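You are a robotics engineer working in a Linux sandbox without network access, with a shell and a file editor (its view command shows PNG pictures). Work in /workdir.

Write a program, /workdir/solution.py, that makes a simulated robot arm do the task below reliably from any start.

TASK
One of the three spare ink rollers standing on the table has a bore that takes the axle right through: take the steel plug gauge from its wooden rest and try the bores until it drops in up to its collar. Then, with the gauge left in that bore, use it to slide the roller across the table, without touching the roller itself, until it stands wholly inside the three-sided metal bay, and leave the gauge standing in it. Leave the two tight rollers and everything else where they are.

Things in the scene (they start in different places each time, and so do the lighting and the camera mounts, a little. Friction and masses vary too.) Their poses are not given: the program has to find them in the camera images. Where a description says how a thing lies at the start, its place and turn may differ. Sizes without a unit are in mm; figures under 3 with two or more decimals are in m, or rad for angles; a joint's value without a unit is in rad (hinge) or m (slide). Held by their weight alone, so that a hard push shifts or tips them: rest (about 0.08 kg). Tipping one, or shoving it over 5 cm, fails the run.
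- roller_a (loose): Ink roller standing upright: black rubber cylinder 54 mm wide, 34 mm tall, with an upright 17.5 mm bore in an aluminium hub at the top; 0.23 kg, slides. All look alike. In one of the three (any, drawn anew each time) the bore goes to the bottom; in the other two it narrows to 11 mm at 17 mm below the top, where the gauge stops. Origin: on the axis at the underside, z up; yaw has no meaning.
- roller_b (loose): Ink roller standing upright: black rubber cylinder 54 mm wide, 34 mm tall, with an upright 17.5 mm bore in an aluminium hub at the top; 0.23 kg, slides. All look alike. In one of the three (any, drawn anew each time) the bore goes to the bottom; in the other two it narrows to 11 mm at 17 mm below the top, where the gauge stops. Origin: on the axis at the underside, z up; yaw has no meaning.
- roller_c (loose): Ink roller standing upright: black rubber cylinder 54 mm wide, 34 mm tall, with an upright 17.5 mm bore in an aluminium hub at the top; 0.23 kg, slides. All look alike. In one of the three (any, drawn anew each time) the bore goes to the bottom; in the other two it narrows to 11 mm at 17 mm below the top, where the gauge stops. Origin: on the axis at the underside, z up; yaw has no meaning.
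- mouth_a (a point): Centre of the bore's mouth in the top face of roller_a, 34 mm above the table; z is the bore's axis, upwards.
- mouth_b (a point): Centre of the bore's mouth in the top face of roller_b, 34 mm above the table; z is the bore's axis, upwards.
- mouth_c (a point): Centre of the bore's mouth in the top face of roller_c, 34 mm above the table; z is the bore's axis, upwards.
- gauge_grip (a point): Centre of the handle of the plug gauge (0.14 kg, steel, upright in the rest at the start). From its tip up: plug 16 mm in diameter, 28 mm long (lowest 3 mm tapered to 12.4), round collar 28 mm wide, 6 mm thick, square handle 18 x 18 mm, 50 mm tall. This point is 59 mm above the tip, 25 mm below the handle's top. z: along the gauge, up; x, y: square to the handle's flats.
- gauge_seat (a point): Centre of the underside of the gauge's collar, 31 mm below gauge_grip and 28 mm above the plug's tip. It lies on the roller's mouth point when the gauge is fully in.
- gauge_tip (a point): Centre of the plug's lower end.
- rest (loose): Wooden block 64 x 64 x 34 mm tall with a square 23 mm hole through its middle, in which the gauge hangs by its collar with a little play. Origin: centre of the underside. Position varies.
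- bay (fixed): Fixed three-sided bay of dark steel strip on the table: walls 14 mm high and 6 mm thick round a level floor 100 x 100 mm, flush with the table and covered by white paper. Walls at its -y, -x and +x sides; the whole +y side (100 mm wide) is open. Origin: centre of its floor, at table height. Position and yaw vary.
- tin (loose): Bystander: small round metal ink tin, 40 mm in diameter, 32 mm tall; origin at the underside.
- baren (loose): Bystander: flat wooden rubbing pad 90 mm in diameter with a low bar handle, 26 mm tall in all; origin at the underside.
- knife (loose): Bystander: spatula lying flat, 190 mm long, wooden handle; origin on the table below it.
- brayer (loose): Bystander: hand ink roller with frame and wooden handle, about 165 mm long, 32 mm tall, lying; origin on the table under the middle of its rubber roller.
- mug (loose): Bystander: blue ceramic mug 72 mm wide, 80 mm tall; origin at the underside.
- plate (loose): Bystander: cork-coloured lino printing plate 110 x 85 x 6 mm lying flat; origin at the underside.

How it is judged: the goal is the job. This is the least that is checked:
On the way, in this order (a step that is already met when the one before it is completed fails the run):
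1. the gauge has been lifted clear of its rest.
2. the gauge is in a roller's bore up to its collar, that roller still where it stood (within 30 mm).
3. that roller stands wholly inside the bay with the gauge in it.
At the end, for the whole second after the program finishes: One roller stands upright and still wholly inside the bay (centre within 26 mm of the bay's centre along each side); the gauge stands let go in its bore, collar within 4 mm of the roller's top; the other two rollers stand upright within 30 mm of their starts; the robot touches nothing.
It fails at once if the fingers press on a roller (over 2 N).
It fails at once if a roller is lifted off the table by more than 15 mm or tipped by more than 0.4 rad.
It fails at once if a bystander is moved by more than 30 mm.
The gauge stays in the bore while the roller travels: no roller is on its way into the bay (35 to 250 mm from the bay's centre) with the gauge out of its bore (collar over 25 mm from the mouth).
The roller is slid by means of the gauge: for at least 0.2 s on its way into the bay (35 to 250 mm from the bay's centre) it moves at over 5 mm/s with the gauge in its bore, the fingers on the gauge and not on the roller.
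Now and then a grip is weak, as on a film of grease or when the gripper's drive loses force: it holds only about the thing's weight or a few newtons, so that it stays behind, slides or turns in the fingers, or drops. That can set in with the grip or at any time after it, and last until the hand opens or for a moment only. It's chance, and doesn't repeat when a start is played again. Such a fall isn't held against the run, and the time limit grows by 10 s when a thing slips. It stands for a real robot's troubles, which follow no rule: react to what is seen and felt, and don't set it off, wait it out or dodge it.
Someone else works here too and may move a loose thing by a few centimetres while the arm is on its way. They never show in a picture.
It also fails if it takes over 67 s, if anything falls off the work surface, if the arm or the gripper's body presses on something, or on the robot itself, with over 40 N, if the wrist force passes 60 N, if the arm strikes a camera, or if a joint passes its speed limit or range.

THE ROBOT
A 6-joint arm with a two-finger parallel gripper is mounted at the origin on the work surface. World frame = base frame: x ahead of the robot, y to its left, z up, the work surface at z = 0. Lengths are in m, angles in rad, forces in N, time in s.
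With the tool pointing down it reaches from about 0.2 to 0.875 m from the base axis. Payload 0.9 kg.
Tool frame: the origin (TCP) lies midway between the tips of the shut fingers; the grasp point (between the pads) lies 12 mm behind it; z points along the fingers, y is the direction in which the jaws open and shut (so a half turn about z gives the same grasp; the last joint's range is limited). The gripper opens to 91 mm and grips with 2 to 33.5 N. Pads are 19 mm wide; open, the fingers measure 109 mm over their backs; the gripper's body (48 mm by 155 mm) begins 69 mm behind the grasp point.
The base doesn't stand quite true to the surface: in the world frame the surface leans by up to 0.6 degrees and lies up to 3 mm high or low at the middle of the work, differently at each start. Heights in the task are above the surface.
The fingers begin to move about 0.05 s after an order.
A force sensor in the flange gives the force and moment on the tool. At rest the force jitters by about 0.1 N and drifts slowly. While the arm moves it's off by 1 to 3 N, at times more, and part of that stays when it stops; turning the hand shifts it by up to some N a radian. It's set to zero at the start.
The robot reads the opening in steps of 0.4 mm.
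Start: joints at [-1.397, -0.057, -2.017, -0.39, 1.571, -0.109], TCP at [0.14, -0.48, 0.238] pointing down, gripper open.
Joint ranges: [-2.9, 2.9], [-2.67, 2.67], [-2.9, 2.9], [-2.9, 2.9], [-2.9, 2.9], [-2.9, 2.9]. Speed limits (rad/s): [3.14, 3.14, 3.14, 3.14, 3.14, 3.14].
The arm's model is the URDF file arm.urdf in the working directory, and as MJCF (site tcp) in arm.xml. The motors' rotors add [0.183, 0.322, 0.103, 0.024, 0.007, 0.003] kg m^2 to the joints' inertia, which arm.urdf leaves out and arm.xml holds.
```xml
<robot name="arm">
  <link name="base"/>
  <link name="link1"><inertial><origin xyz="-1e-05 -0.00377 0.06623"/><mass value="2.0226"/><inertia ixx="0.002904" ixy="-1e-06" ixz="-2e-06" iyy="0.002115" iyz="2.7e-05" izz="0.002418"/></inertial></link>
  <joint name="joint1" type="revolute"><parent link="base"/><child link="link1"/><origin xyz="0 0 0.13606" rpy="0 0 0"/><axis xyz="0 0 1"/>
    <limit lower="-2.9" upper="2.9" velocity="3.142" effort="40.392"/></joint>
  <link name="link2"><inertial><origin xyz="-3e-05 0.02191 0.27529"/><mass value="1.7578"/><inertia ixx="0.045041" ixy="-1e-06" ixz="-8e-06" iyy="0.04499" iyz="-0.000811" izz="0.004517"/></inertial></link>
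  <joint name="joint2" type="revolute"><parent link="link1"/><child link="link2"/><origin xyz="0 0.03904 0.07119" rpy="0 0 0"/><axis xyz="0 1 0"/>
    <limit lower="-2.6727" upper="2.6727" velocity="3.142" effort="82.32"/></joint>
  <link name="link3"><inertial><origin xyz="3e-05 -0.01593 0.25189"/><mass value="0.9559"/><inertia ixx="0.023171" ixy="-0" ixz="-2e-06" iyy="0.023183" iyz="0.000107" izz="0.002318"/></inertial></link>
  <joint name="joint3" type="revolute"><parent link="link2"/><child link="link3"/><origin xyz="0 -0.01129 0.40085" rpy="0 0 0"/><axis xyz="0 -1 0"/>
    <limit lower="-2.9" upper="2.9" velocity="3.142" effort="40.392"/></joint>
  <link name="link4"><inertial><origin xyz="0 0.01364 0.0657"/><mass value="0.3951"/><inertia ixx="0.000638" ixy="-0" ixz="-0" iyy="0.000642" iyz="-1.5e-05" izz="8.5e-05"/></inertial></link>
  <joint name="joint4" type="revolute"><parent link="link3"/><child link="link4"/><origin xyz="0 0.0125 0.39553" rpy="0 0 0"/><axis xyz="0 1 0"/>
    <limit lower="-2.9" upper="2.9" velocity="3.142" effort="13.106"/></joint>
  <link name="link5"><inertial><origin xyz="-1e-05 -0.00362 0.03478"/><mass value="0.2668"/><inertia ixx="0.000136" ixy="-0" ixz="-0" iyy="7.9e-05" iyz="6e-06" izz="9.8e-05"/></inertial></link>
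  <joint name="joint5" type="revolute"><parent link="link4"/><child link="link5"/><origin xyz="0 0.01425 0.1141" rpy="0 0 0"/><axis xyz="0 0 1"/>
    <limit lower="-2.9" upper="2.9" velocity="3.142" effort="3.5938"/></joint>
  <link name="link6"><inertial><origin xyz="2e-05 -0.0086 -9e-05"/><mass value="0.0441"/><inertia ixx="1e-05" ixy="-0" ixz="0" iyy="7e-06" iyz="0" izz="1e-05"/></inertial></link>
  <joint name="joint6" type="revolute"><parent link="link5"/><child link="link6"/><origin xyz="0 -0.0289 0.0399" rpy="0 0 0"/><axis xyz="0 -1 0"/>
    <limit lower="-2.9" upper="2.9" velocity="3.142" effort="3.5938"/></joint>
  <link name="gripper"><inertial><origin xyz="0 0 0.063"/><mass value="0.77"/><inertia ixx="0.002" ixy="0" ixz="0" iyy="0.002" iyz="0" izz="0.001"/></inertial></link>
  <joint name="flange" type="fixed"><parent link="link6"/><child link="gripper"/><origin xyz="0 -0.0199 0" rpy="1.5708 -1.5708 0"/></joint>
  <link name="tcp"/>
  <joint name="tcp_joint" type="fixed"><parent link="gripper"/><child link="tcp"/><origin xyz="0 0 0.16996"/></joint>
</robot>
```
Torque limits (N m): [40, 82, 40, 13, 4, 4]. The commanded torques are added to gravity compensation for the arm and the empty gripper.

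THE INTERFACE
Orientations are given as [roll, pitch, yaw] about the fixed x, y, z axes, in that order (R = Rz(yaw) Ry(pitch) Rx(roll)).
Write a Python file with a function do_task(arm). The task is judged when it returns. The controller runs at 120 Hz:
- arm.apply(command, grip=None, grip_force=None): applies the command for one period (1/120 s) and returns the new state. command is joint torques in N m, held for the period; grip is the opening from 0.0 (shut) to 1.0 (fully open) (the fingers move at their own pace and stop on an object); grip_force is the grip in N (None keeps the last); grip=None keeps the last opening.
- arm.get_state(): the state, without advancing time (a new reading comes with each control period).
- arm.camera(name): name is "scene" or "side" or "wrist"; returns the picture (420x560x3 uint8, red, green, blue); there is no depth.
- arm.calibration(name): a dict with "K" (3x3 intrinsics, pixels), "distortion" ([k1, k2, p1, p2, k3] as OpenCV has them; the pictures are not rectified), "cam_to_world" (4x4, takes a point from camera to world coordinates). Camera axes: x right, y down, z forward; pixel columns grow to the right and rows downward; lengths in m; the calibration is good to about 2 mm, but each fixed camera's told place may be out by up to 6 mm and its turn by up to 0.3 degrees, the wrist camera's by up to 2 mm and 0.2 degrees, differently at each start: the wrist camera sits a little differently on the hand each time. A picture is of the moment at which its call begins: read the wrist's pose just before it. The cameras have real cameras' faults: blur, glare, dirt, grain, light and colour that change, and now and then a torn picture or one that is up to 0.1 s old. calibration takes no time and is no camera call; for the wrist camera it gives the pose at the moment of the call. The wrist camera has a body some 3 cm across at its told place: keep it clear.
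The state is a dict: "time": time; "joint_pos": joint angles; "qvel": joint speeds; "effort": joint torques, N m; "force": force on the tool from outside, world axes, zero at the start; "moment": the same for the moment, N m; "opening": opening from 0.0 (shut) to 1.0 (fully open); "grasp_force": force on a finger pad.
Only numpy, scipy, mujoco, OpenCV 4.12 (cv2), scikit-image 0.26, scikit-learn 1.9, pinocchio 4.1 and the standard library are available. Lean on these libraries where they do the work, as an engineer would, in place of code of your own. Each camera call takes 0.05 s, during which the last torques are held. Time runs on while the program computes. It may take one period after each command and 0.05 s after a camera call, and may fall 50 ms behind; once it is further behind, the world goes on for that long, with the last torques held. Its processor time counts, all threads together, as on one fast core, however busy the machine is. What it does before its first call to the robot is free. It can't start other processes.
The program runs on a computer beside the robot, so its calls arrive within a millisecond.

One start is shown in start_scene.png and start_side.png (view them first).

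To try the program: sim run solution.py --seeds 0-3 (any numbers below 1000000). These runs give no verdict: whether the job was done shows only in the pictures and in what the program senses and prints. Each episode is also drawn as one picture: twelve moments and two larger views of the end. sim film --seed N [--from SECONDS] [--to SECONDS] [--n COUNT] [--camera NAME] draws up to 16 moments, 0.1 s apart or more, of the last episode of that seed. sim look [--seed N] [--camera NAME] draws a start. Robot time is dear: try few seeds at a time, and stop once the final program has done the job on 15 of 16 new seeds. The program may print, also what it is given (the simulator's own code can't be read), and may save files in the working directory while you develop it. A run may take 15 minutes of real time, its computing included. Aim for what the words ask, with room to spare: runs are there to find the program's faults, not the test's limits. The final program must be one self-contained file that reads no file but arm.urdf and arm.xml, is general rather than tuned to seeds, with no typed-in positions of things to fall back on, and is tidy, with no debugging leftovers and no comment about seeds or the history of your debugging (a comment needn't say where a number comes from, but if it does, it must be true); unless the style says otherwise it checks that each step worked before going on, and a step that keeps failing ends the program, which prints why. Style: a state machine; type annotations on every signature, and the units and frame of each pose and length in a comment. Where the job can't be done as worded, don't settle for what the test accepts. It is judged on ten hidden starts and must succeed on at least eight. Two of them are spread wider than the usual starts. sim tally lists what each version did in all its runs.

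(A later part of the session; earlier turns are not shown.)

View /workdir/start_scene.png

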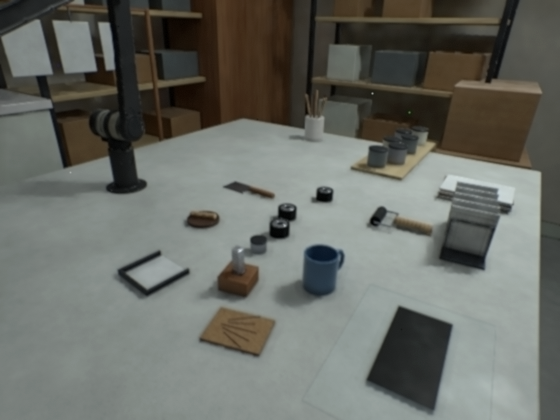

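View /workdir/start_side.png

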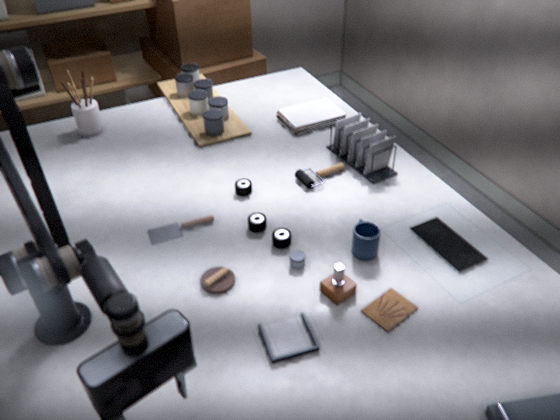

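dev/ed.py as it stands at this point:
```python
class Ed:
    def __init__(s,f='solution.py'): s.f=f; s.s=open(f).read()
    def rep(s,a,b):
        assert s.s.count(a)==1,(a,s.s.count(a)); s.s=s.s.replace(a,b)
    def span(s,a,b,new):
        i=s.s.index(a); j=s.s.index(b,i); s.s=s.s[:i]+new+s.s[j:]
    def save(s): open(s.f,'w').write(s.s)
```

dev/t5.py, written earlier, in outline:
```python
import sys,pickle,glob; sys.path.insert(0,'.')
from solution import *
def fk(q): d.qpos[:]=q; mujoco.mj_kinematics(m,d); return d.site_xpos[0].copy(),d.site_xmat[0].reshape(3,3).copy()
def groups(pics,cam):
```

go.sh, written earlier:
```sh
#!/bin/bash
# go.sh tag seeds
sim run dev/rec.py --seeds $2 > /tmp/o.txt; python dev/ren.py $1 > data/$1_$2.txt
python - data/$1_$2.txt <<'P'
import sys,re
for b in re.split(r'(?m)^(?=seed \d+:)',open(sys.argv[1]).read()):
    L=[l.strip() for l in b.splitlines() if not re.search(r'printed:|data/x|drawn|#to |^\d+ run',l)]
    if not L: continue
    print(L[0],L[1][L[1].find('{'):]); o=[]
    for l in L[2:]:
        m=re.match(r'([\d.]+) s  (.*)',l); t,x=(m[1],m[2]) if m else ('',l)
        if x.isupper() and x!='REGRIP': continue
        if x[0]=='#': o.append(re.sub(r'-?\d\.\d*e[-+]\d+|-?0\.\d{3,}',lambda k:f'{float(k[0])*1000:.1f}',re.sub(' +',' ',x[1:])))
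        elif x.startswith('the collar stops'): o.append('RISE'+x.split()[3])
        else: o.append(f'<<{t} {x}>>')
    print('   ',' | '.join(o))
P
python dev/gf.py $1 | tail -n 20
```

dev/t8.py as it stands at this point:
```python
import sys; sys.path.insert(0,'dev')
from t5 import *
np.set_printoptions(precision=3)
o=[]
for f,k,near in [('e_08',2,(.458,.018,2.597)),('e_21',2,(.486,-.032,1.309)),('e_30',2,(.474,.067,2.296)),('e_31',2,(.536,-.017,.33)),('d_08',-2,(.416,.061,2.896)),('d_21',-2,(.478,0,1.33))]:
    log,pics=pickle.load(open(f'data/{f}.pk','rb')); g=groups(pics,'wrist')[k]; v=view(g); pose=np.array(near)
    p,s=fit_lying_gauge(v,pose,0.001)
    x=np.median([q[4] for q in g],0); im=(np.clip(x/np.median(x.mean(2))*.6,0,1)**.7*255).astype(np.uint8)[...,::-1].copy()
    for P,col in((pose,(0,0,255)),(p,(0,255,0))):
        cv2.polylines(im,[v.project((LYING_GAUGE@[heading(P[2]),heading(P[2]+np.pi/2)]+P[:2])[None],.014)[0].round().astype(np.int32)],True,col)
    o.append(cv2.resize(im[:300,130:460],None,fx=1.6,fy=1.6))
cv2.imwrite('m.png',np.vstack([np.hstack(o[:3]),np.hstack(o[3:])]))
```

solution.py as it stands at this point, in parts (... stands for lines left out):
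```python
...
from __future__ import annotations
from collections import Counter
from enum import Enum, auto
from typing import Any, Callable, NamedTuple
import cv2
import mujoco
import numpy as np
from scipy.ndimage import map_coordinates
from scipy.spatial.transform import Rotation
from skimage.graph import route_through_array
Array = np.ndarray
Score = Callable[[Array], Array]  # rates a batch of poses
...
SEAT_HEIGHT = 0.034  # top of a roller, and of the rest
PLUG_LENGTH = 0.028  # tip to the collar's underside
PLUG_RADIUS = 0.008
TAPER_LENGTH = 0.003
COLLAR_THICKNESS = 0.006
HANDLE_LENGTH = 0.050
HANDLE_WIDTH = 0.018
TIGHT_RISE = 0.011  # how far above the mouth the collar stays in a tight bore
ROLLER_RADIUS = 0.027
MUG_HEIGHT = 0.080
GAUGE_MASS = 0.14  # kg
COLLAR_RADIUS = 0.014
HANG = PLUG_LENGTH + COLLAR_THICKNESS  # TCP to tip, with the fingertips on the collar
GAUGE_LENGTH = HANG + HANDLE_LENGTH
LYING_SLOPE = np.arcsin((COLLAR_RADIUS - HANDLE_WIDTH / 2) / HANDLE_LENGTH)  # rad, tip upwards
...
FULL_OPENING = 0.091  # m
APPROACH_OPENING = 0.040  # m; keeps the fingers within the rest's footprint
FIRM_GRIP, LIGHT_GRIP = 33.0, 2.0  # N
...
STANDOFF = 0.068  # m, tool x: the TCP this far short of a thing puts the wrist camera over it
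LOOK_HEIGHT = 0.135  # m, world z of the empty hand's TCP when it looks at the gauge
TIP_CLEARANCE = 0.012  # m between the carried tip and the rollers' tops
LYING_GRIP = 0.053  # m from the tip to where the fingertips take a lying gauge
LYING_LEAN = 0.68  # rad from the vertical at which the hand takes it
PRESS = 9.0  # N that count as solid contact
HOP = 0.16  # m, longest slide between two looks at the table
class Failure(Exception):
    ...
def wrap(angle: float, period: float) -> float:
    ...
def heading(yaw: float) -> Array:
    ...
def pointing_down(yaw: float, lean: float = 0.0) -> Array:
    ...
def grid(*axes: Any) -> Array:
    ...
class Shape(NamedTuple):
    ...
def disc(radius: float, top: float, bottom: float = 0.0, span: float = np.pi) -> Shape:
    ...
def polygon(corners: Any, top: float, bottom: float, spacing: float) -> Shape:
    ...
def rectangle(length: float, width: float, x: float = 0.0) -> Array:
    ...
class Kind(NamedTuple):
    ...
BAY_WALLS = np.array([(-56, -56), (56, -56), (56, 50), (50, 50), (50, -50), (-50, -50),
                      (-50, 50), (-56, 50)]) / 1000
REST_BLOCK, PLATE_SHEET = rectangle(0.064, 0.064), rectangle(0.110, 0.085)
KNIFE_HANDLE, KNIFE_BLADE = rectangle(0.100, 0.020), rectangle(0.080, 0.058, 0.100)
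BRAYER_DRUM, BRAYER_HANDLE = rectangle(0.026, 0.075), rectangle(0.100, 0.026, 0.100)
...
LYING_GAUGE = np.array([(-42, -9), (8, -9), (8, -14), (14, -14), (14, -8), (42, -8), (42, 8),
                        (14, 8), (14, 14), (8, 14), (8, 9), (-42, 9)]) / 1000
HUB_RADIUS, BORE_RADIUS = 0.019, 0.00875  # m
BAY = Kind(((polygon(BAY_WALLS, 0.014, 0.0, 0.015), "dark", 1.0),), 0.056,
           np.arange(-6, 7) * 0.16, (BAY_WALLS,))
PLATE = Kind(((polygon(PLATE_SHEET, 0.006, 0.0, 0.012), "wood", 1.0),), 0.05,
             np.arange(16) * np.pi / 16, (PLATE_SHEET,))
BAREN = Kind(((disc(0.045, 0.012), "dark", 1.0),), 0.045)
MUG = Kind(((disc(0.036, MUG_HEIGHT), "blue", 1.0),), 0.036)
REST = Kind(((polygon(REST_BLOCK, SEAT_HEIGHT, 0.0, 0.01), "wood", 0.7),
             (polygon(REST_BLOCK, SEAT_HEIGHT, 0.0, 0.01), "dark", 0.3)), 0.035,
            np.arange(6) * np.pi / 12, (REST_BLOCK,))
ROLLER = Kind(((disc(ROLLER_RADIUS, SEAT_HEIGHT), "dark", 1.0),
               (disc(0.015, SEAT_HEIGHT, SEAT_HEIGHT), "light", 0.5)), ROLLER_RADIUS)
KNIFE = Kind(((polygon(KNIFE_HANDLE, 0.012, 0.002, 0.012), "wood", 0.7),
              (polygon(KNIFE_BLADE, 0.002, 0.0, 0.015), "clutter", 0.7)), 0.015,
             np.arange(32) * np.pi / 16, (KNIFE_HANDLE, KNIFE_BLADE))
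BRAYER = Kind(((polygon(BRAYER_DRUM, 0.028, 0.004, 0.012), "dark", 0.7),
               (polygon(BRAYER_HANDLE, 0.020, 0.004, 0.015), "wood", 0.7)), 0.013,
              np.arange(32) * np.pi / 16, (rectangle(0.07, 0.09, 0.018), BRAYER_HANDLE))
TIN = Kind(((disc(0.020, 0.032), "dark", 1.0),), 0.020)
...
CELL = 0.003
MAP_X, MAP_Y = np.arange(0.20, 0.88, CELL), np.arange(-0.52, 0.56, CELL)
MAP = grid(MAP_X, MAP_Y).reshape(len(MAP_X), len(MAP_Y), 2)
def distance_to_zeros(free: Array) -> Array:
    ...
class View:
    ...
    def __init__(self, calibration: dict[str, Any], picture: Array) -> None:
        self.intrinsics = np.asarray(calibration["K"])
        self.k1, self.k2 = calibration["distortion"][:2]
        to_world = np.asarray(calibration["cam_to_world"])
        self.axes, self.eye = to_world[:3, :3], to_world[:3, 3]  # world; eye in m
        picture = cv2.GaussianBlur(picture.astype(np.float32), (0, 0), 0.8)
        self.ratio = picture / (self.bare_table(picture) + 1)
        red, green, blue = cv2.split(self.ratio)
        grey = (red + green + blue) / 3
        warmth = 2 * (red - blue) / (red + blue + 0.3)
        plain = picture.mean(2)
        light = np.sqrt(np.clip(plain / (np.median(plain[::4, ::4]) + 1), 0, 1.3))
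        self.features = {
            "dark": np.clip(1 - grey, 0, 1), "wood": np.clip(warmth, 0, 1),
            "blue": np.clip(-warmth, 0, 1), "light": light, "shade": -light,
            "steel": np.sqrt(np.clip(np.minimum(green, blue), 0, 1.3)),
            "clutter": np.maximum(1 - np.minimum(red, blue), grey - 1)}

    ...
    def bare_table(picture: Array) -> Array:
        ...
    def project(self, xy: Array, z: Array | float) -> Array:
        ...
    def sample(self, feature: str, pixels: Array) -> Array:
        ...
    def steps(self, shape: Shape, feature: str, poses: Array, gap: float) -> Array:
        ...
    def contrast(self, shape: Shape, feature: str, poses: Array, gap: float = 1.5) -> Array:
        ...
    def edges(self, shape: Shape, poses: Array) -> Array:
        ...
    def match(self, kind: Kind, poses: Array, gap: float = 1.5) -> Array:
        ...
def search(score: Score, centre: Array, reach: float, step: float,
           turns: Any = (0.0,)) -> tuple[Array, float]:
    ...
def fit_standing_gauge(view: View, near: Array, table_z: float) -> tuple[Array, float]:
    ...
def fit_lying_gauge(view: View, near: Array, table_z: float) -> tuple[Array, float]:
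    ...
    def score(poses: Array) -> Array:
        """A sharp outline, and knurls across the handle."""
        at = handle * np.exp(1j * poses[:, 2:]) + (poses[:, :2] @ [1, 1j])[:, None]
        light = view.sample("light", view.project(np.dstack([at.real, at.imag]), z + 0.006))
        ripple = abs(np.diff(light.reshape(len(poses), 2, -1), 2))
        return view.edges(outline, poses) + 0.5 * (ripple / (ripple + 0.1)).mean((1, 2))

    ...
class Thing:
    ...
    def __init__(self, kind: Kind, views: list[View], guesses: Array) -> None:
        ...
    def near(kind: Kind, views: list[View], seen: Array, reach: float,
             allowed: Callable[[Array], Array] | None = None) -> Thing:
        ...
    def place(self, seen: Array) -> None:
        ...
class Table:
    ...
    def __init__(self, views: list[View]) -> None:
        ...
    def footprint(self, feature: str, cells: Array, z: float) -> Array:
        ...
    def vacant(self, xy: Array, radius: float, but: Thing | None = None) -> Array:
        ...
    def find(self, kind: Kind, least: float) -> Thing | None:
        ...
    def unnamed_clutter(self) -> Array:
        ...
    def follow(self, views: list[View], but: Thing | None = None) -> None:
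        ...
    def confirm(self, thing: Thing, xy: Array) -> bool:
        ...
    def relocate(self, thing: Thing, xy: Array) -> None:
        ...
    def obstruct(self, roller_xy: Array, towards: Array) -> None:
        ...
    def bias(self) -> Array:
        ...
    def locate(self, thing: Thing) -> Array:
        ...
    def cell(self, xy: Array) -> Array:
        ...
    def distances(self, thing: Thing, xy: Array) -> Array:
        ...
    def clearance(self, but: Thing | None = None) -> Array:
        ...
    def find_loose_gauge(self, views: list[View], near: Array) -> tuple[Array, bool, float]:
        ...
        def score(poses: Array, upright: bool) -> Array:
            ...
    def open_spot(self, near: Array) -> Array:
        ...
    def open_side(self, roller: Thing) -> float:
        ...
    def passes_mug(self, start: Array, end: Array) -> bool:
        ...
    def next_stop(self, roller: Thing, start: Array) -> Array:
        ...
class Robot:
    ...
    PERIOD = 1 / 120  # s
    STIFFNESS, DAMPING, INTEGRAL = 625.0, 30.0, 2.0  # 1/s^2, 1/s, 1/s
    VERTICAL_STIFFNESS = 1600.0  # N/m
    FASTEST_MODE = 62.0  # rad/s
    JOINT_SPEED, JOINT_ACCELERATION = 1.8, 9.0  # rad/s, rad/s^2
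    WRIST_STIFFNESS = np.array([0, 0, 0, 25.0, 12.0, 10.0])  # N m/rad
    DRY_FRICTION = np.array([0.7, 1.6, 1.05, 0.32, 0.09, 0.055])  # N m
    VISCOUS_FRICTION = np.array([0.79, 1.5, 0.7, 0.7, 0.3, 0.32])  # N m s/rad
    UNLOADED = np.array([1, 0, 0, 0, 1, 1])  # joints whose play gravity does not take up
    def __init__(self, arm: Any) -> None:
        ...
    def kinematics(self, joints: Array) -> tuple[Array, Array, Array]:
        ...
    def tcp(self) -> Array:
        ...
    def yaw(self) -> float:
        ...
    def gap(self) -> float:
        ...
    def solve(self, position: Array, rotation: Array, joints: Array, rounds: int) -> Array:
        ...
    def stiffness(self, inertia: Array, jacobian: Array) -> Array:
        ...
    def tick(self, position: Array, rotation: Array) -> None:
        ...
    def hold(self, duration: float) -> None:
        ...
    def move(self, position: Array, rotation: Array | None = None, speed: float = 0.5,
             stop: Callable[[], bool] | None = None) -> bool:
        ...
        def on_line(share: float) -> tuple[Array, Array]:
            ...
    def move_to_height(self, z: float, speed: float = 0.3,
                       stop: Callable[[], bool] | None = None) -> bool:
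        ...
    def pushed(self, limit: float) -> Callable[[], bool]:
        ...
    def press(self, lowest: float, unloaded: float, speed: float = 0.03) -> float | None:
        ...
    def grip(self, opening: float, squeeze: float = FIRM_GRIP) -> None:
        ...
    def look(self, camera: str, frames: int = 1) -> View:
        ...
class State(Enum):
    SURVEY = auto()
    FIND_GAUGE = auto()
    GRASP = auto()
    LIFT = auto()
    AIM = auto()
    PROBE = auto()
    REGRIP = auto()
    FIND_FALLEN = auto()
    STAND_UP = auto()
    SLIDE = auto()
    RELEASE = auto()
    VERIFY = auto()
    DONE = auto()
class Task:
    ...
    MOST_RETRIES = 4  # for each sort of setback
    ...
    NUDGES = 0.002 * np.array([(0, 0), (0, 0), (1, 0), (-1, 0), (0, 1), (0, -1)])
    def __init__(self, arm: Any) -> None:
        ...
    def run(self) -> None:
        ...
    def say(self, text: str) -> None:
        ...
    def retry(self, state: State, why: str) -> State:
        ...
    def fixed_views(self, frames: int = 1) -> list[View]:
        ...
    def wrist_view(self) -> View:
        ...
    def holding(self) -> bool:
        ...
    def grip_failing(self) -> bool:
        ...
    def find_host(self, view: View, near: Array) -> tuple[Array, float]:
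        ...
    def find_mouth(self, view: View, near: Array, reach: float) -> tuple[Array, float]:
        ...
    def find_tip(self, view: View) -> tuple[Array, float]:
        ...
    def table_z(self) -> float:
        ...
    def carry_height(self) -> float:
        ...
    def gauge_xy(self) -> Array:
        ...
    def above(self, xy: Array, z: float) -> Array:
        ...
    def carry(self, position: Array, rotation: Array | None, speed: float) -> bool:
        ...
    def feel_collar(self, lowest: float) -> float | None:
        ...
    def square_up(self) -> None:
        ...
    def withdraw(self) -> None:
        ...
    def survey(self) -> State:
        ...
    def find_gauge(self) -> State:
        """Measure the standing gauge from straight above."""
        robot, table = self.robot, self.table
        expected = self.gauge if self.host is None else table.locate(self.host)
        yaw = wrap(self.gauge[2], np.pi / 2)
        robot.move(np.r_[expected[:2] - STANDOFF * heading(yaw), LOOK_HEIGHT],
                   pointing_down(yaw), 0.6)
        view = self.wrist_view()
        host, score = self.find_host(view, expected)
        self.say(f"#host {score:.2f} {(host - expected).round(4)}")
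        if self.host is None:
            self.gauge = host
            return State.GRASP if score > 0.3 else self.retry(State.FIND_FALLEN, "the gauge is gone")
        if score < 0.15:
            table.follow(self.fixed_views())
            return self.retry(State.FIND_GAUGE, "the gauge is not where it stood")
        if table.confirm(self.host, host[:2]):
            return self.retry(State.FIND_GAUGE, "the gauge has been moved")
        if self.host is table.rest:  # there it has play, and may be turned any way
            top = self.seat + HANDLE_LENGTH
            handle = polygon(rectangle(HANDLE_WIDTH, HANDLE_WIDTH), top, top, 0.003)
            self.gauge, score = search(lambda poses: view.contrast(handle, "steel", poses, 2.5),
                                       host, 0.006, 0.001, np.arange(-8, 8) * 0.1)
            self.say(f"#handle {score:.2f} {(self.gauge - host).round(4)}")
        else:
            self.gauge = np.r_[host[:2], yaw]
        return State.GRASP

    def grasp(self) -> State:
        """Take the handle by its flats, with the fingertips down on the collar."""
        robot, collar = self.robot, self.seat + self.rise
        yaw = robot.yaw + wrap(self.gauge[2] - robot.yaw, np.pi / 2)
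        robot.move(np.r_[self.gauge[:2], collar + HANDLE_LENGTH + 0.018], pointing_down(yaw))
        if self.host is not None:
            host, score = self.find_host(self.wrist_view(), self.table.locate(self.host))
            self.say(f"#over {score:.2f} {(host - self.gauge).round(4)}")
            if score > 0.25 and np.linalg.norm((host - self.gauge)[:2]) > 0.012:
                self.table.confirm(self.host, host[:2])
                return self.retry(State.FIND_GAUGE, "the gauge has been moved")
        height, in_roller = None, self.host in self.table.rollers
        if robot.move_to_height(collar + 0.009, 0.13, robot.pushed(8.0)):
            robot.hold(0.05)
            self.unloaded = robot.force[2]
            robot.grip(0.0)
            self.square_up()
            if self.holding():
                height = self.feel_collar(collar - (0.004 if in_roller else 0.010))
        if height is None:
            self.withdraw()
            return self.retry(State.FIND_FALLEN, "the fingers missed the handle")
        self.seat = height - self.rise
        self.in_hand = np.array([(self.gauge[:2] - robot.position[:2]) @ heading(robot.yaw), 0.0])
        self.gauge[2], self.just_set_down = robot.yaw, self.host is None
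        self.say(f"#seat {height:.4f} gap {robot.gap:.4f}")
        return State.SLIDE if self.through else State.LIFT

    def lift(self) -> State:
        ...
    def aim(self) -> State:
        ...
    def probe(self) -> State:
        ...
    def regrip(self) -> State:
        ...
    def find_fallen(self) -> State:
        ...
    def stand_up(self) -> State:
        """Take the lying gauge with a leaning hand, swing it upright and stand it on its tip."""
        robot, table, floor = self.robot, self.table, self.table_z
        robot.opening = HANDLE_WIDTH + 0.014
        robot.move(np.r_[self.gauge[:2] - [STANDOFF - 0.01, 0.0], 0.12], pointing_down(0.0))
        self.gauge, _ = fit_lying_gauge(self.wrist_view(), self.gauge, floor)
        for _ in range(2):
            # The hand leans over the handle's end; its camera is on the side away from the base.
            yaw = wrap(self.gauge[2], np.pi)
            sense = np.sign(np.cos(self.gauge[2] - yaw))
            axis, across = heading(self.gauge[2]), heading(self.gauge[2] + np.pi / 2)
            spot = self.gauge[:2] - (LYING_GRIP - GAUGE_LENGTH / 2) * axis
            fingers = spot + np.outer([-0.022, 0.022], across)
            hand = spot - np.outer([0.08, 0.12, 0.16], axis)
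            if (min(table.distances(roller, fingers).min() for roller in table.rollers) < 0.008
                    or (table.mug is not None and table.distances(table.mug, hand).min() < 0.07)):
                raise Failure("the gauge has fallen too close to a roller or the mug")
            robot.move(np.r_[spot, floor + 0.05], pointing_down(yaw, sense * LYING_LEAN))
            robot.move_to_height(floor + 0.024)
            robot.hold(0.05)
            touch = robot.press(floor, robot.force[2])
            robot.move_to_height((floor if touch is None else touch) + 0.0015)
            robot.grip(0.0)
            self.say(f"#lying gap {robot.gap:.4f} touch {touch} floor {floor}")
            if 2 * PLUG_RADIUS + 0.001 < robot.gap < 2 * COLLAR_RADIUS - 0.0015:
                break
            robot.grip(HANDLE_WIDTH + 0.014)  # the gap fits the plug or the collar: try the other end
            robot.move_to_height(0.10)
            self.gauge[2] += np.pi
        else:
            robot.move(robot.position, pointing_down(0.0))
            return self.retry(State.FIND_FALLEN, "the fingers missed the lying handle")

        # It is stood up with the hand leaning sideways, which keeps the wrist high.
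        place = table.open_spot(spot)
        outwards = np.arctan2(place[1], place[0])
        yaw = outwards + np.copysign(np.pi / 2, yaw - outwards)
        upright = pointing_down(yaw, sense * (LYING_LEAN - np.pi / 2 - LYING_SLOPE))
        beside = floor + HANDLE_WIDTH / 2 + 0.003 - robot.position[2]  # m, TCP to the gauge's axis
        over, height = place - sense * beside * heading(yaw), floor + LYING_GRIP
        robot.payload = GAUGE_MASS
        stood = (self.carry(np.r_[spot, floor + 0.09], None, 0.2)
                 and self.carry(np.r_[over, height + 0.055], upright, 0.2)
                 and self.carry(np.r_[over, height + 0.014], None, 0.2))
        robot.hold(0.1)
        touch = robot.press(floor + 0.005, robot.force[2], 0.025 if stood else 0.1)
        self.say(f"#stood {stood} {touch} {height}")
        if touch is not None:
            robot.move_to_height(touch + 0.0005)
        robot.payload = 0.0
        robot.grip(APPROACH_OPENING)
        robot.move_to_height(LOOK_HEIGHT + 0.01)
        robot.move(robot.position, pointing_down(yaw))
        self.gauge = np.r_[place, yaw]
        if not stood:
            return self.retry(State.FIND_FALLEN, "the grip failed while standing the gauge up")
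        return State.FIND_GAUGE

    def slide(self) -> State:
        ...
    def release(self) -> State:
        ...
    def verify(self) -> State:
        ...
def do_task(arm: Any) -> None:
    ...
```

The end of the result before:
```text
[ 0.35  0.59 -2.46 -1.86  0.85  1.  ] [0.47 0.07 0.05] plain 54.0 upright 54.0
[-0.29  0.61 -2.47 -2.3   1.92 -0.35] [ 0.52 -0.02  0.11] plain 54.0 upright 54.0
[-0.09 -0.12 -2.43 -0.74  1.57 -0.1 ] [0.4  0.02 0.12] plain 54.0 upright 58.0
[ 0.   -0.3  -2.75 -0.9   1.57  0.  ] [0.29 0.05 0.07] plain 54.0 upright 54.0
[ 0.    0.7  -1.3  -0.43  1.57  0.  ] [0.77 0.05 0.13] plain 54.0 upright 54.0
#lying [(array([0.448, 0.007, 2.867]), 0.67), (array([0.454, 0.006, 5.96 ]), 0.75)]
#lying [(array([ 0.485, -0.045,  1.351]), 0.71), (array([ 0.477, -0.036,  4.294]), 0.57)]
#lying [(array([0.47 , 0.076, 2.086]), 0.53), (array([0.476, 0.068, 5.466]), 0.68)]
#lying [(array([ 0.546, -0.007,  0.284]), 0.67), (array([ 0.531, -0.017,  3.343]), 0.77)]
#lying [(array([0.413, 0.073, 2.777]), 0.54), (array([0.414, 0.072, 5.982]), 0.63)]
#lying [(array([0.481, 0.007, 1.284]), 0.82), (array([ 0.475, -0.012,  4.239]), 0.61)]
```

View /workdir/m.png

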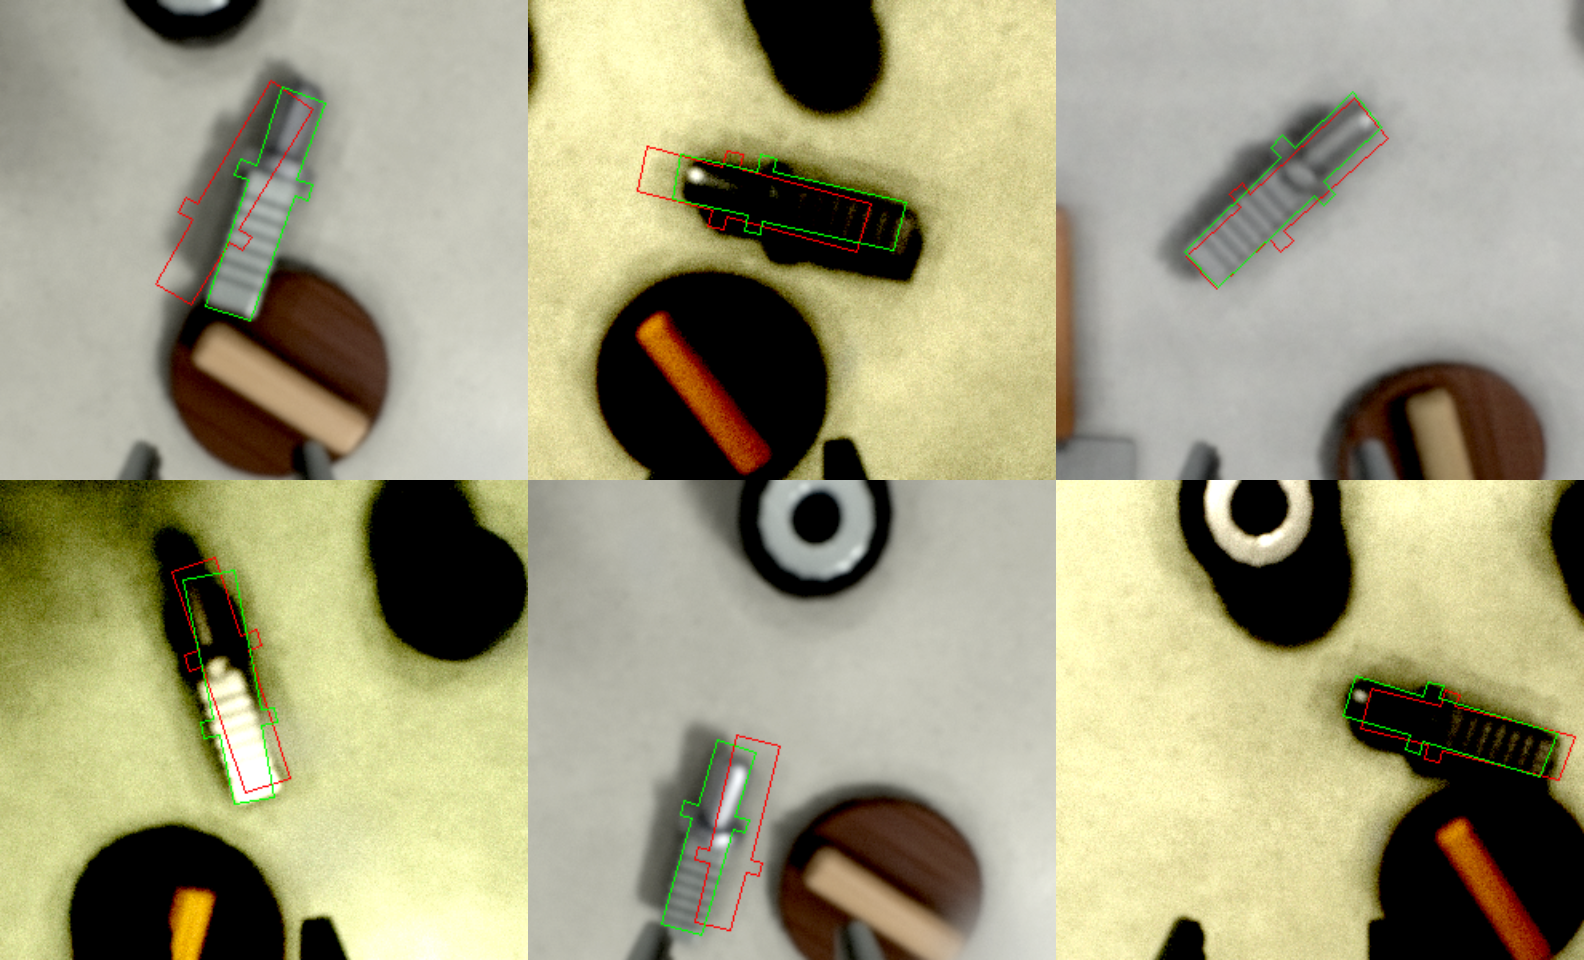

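```bash
cd /workdir; python - <<'E'
import sys; sys.path.insert(0,'dev')
from ed import Ed
e=Ed()
e.rep('''        light = np.sqrt(np.clip(plain / (np.median(plain[::4, ::4]) + 1), 0, 1.3))
''','''        level = plain / (np.median(plain[::4, ::4]) + 1)
        light = np.sqrt(np.clip(level, 0, 1.3))
''')
e.rep('''            "steel":''','''            "level": level, "steel":''')
e.rep('''        light = view.sample("light", view.project(np.dstack([at.real, at.imag]), z + 0.006))
        ripple = abs(np.diff(light.reshape(len(poses), 2, -1), 2))
''','''        level = view.sample("level", view.project(np.dstack([at.real, at.imag]), z + 0.006))
        ripple = abs(np.diff(level.reshape(len(poses), 2, -1), 2))
''')
e.rep("2 * COLLAR_RADIUS - 0.0015","2 * COLLAR_RADIUS - 0.0035")
e.save()
E
python dev/t8.py; cat > dev/t9.py <<'E'
import sys; sys.path.insert(0,'dev')
from t5 import *
np.set_printoptions(precision=3)
o=[]
for f in sys.argv[1:]:
    log,pics=pickle.load(open(f'data/{f}.pk','rb')); g=groups(pics,'wrist')[0]; v=view(g); p,R=fk(g[1][3]['joint_pos']); near=np.r_[p[:2]+STANDOFF*R[:2,0],np.arctan2(R[1,0],R[0,0])]
    h,s=search(lambda P:v.match(REST,P,3.),near,.051,.003,np.arange(-3,4)*.2)
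    H=polygon(rectangle(.018,.018),.09,.09,.003); res=[]
    for ft,reach in(('steel',.006),('steel',.012)):
        res.append(search(lambda P:v.contrast(H,ft,P,2.5),h,reach,.001,np.arange(-8,8)*.1))
    print(f,round(s,2),[((a-h).round(4),round(b,2)) for a,b in res])
    x=np.median([q[4] for q in g],0); im=(np.clip(x/np.median(x.mean(2))*.6,0,1)**.6*255).astype(np.uint8)[...,::-1].copy()
    for P,c,z,col in((h,REST_BLOCK,.034,(255,0,0)),(res[0][0],rectangle(.018,.018),.09,(0,0,255)),(res[1][0],rectangle(.018,.018),.09,(0,255,0))):
        cv2.polylines(im,[v.project((c@[heading(P[2]),heading(P[2]+np.pi/2)]+P[:2])[None],z)[0].round().astype(np.int32)],True,col)
    o.append(cv2.resize(im[:200,180:380],None,fx=2,fy=2))
while len(o)%4: o.append(o[0]*0)
cv2.imwrite('m1.png',np.vstack([np.hstack(o[i:i+4]) for i in range(0,len(o),4)]))
E
python dev/t9.py e_21 d_21 e_31 d_05 a_01 b_22 b_23 b_29
```

View /workdir/m1.png

```text
#lying [(array([0.448, 0.008, 2.87 ]), 0.72), (array([0.454, 0.005, 5.96 ]), 0.8)]
#lying [(array([ 0.485, -0.045,  1.351]), 0.54), (array([ 0.477, -0.036,  4.298]), 0.56)]
#lying [(array([0.47 , 0.076, 2.09 ]), 0.57), (array([0.476, 0.068, 5.466]), 0.74)]
#lying [(array([ 0.526, -0.013,  0.417]), 1.01), (array([ 0.531, -0.017,  3.348]), 0.77)]
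#lying [(array([0.413, 0.073, 2.905]), 0.56), (array([0.414, 0.072, 5.986]), 0.68)]
#lying [(array([0.481, 0.007, 1.281]), 0.72), (array([0.486, 0.003, 4.255]), 0.55)]
e_21 0.39 [(array([ 0.001, -0.002,  0.278]), 0.33), (array([ 0.001, -0.002,  0.278]), 0.33)]
d_21 0.38 [(array([-0.001, -0.003,  0.114]), 0.33), (array([-0.001, -0.003,  0.114]), 0.33)]
e_31 0.34 [(array([0.002, 0.003, 0.256]), 0.22), (array([0.002, 0.003, 0.256]), 0.22)]
d_05 0.26 [(array([ 0.004,  0.   , -0.237]), 0.43), (array([ 0.004,  0.   , -0.237]), 0.43)]
a_01 0.32 [(array([ 0.003, -0.001,  0.06 ]), 0.37), (array([ 0.003, -0.001,  0.06 ]), 0.37)]
b_22 0.3 [(array([ 0.  , -0.  , -0.24]), 0.48), (array([ 0.  , -0.  , -0.24]), 0.48)]
b_23 0.31 [(array([ 0.   , -0.   ,  0.194]), 0.34), (array([ 0.   , -0.   ,  0.194]), 0.34)]
b_29 0.38 [(array([-0.001,  0.001,  0.006]), 0.4), (array([-0.001,  0.001,  0.006]), 0.4)]
```

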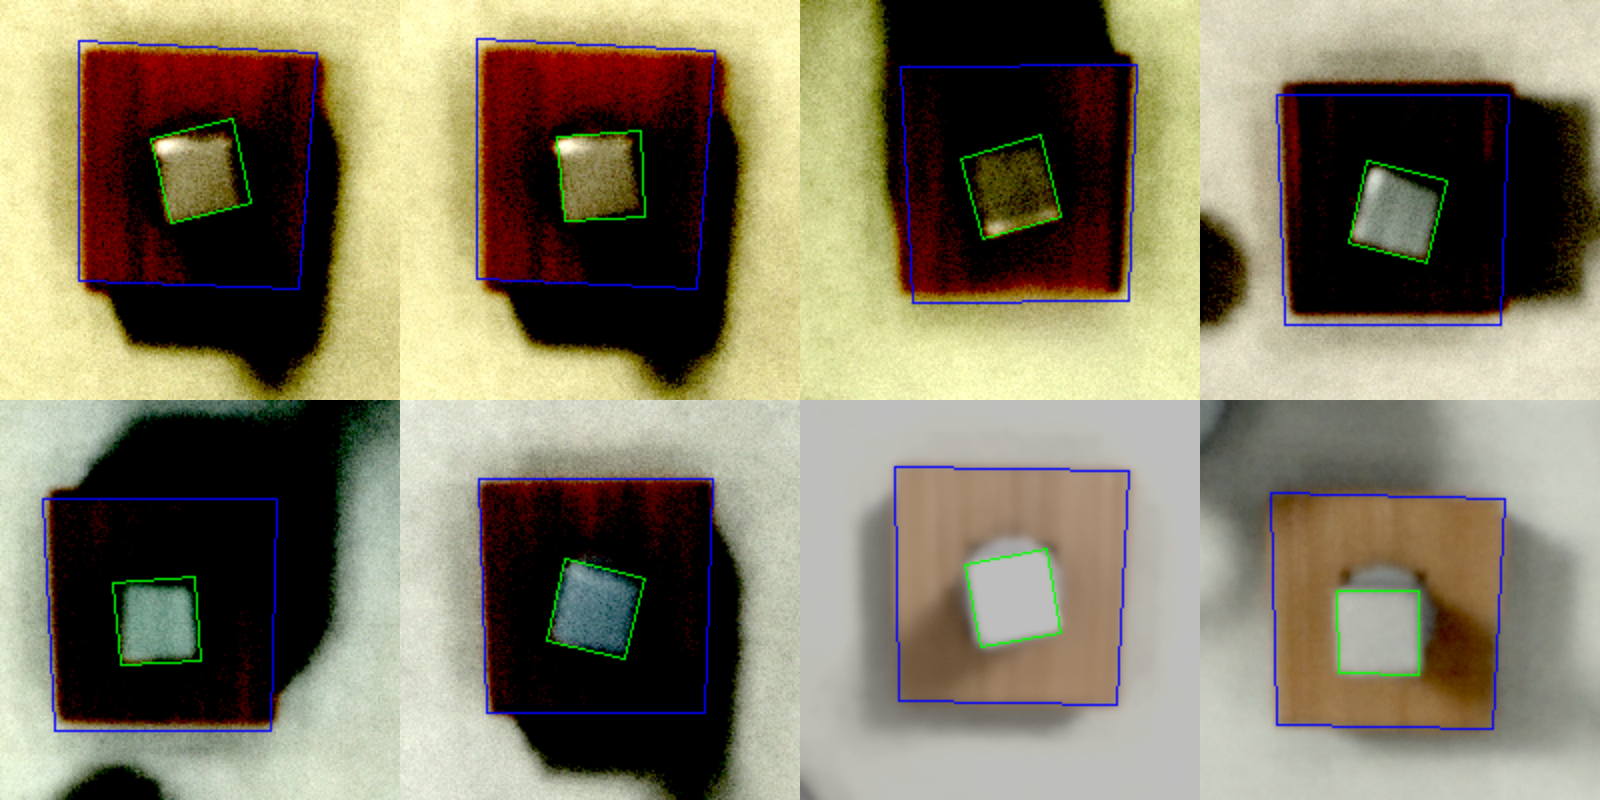

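```bash
cd /workdir; python - <<'E'
import sys; sys.path.insert(0,'dev')
from ed import Ed
e=Ed()
e.rep('''        level = plain / (np.median(plain[::4, ::4]) + 1)
        light = np.sqrt(np.clip(level, 0, 1.3))
''','''        level = np.sqrt(plain / (np.median(plain[::4, ::4]) + 1))
        light = np.minimum(level, 1.14)  # glare counts for no more than bright metal
''')
e.rep("host, 0.006, 0.001,","host, 0.008, 0.001,")
e.rep("(host - self.gauge)[:2]) > 0.012","(host - self.gauge)[:2]) > 0.015")
e.save()
E
python dev/t8.py; dev/go.sh f 8,30,31,32
```

```text
#lying [(array([0.448, 0.007, 2.867]), 0.67), (array([0.454, 0.006, 5.96 ]), 0.75)]
#lying [(array([ 0.485, -0.045,  1.351]), 0.71), (array([ 0.477, -0.036,  4.294]), 0.57)]
#lying [(array([0.47 , 0.076, 2.086]), 0.53), (array([0.476, 0.068, 5.466]), 0.68)]
#lying [(array([ 0.526, -0.013,  0.417]), 0.92), (array([ 0.531, -0.017,  3.338]), 0.78)]
#lying [(array([0.414, 0.073, 2.903]), 0.53), (array([0.414, 0.072, 5.982]), 0.63)]
#lying [(array([0.481, 0.007, 1.284]), 0.82), (array([ 0.475, -0.012,  4.239]), 0.61)]
seed 8: ran (55.68 s, 1.07 s of it while the program computed) {'wrist_N': 11.17, 'joint_speed': 0.57}
    host 0.48 [-2.8 7.4 32.0 ] | handle 0.40 [-0.2 -0.1 69.6] | over 0.30 [ 0.8 0.1 -53.6] | seat 39.5 gap 17.9 | << inject at 7.36>> | <<7.5 the grip failed on the way>> | <<7.5 REGRIP>> | regrip None seat 39.5 | <<8.4 the gauge has left the hand>> | loose [(array([ 453.0, 13.0, -292.0]), True, 0.17), (array([468.0, 4.0, 2.36 ]), False, 0.49)] | lying [(array([456.0, 9.0, 2.533]), 0.55), (array([ 0.47 , -0. , 5.248]), 0.63)] | lying gap 17.9 touch 5.1 floor -0.5 | stood True 54.7 52.5 | host 0.52 [ 0.4 -1.7 -120.8] | seat 33.8 gap 17.9 | tip 0.28 [-1.1 0.4] yaw -0.30 | mouth 0.54 [-5.5 7.6] | hover 0.31 [ 0.8 -0.3] | RISE10 | tip 0.27 [-1.0 0.5] yaw 0.00 | mouth 0.55 [0.6 4.6] | hover 0.32 [ 0.5 -0.1] | RISE11 | tip 0.27 [-8.6 -5.7] yaw -0.30 | <<34.6 the plug is not seen where it should hang>> | <<34.6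 REGRIP>> | regrip 33.6 seat 38.9 | tip 0.28 [-9.0 -0.7] yaw -0.30 | mouth 0.53 [-0.1 4.0 ] | hover 0.22 [ 1.6 -0.5] | RISE28 | <<39.8 the plug landed beside the bore>> | tip 0.28 [-9.0 -0.5] yaw -0.30 | mouth 0.53 [-0.1 3.0 ] | hover 0.23 [ 1.5 -0.4] | RISE28 | <<43.4 the plug landed beside the bore>> | tip 0.29 [-9.1 -0.8] yaw -0.30 | mouth 0.53 [-0.1 2.5] | hover 0.20 [ 1.6 -1.4] | RISE28 | <<47.1 the plug landed beside the bore>> | tip 0.29 [-9.1 -0.6] yaw -0.30 | mouth 0.53 [-0.1 2.1] | hover 0.28 [ 1.0 -0.3] | RISE28 | <<50.8 the plug landed beside the bore>> | tip 0.29 [-9.1 -0.7] yaw -0.30 | mouth 0.53 [-0.1 1.7] | hover 0.23 [ 1.1 -0.5] | RISE28 | <<54.4 STOPPED the plug landed beside the bore, again and again>>
seed 30: ran (59.12 s, 0.96 s of it while the program computed) {'wrist_N': 9.28, 'joint_speed': 0.57}
    host 0.45 [-0.9 -0.7 -32.0 ] | handle 0.42 [-0.6 -1.2 -209.6] | over 0.42 [1.0 1.2 228.8] | seat 40.3 gap 17.9 | << inject at 7.54>> | <<7.7 the grip failed on the way>> | <<7.7 REGRIP>> | regrip None seat 40.3 | <<8.6 the gauge has left the hand>> | loose [(array([ 506.0, -76.0, -292.0]), True, 0.12), (array([ 479.0, -24.0, 2.825]), False, 0.48)] | lying [(array([ 484.0, -21.0, 2.904]), 0.52), (array([ 485.0, -22.0, 6.083]), 0.65)] | lying gap 17.9 touch 3.6 floor 0.3 | stood True 53.1 53.3 | host 0.51 [-0.8 0. -14.4] | seat 32.3 gap 17.9 | tip 0.25 [0.3 1.4] yaw 0.00 | mouth 0.54 [-2.3 6.9] | hover 0.31 [ 1.0 -0.1] | RISE11 | tip 0.24 [0.2 0.6] yaw 0.00 | mouth 0.55 [-1.1 7.7] | hover 0.34 [ 1.4 -0.2] | RISE10 | tip 0.23 [0.2 0.9] yaw 0.00 | mouth 0.54 [-0.5 6.0 ] | hover 0.34 [ 1.1 -0.4] | RISE0 | bore 0.01 | final 0.46 [-2.3 6.1 92.2] | <<57.8 done: the roller stands in the bay with the gauge in it>>
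seed 31: ran (62.79 s, 0.95 s of it while the program computed) {'wrist_N': 9.34, 'joint_speed': 0.57}
    host 0.34 [ 7.0 -0.2 48.0 ] | handle 0.18 [ 2.1 -4.3 219.2] | over 0.30 [-0.5 0.5 -286.4] | seat 41.4 gap 17.9 | << inject at 7.88>> | <<8.1 the grip failed on the way>> | <<8.1 REGRIP>> | regrip None seat 41.4 | <<8.9 the gauge has left the hand>> | loose [(array([ 0.53 , -48.0, -292.0]), True, 0.14), (array([ 529.0, -11.0, 285.0]), False, 0.57)] | lying [(array([ 525.0, -4.0, 0.35 ]), 0.93), (array([ 525.0, -4.0, 3.501]), 0.8)] | lying gap 17.9 touch 5.5 floor 1.4 | stood False 8.5 54.4 | <<17.9 the grip failed while standing the gauge up>> | loose [(array([ 526.0, -49.0, -292.0]), True, 0.14), (array([ 527.0, -0.01 , 414.0]), False, 0.57)] | lying [(array([ 525.0, -4.0, 447.0]), 0.91), (array([ 514.0, -12.0, 3.357]), 0.78)] | lying gap 17.9 touch 5.4 floor 1.4 | stood True 56.0 54.4 | host 0.60 [ 4.1 -2.2 155.2] | seat 34.2 gap 17.9 | tip 0.55 [-1.0 2.4] yaw 0.00 | mouth 0.30 [ 2.8 -1.9] | hover 0.39 [ 0.7 -0.2] | RISE12 | tip 0.55 [-1.1 2.8] yaw 0.00 | mouth 0.46 [ 1.9 -3.3] | hover 0.40 [ 0.7 -0.1] | RISE11 | tip 0.57 [-1.8 1.8] yaw 0.00 | mouth 0.36 [ 1.6 -0.2] | hover 0.35 [1.0 0.1] | RISE0 | bore -0.13 | final 0.44 [-0.9 -3.8 28.2] | <<61.5 done: the roller stands in the bay with the gauge in it>>
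seed 32: ran (42.77 s, 1.12 s of it while the program computed) {'wrist_N': 9.13, 'joint_speed': 0.57}
    host 0.41 [ 2.3 -7.2 48.0 ] | handle 0.59 [-0.2 -0.8 56.0 ] | over 0.33 [-2.4 -0.4 -104.0 ] | seat 41.8 gap 17.9 | <<6.5 the grip is weak>> | <<6.5 REGRIP>> | regrip 41.8 seat 41.8 | << inject at 9.65>> | <<9.8 the grip failed on the way>> | <<9.8 REGRIP>> | regrip None seat 41.8 | <<10.7 the gauge has left the hand>> | loose [(array([ 535.0, 8.0, -292.0]), True, 0.16), (array([0.51 , 39.0, 2.653]), False, 0.52)] | lying [(array([512.0, 48.0, 2.535]), 0.72), (array([517.0, 44.0, 5.662]), 0.88)] | lying gap 17.9 touch 6.3 floor 1.8 | stood True 48.3 54.8 | host 0.61 [ 1.8 -2.5 -25.6] | seat 35.1 gap 17.9 | tip 0.39 [-0.6 0.1] yaw 0.00 | mouth 0.62 [ 2.6 -4.7] | hover 0.33 [-0.1 0.1] | RISE0 | bore -0.13 | final 0.37 [-0.2 -5.1 -23.7] | <<41.5 done: the roller stands in the bay with the gauge in it>>
f_08 5.89:38N/17.9
f_30 5.96:37N/17.9
f_31 6.10:36N/17.9 14.38:20N/17.9 14.40:33N/17.9
f_32 6.41:10N/17.9 8.14:37N/17.9
```

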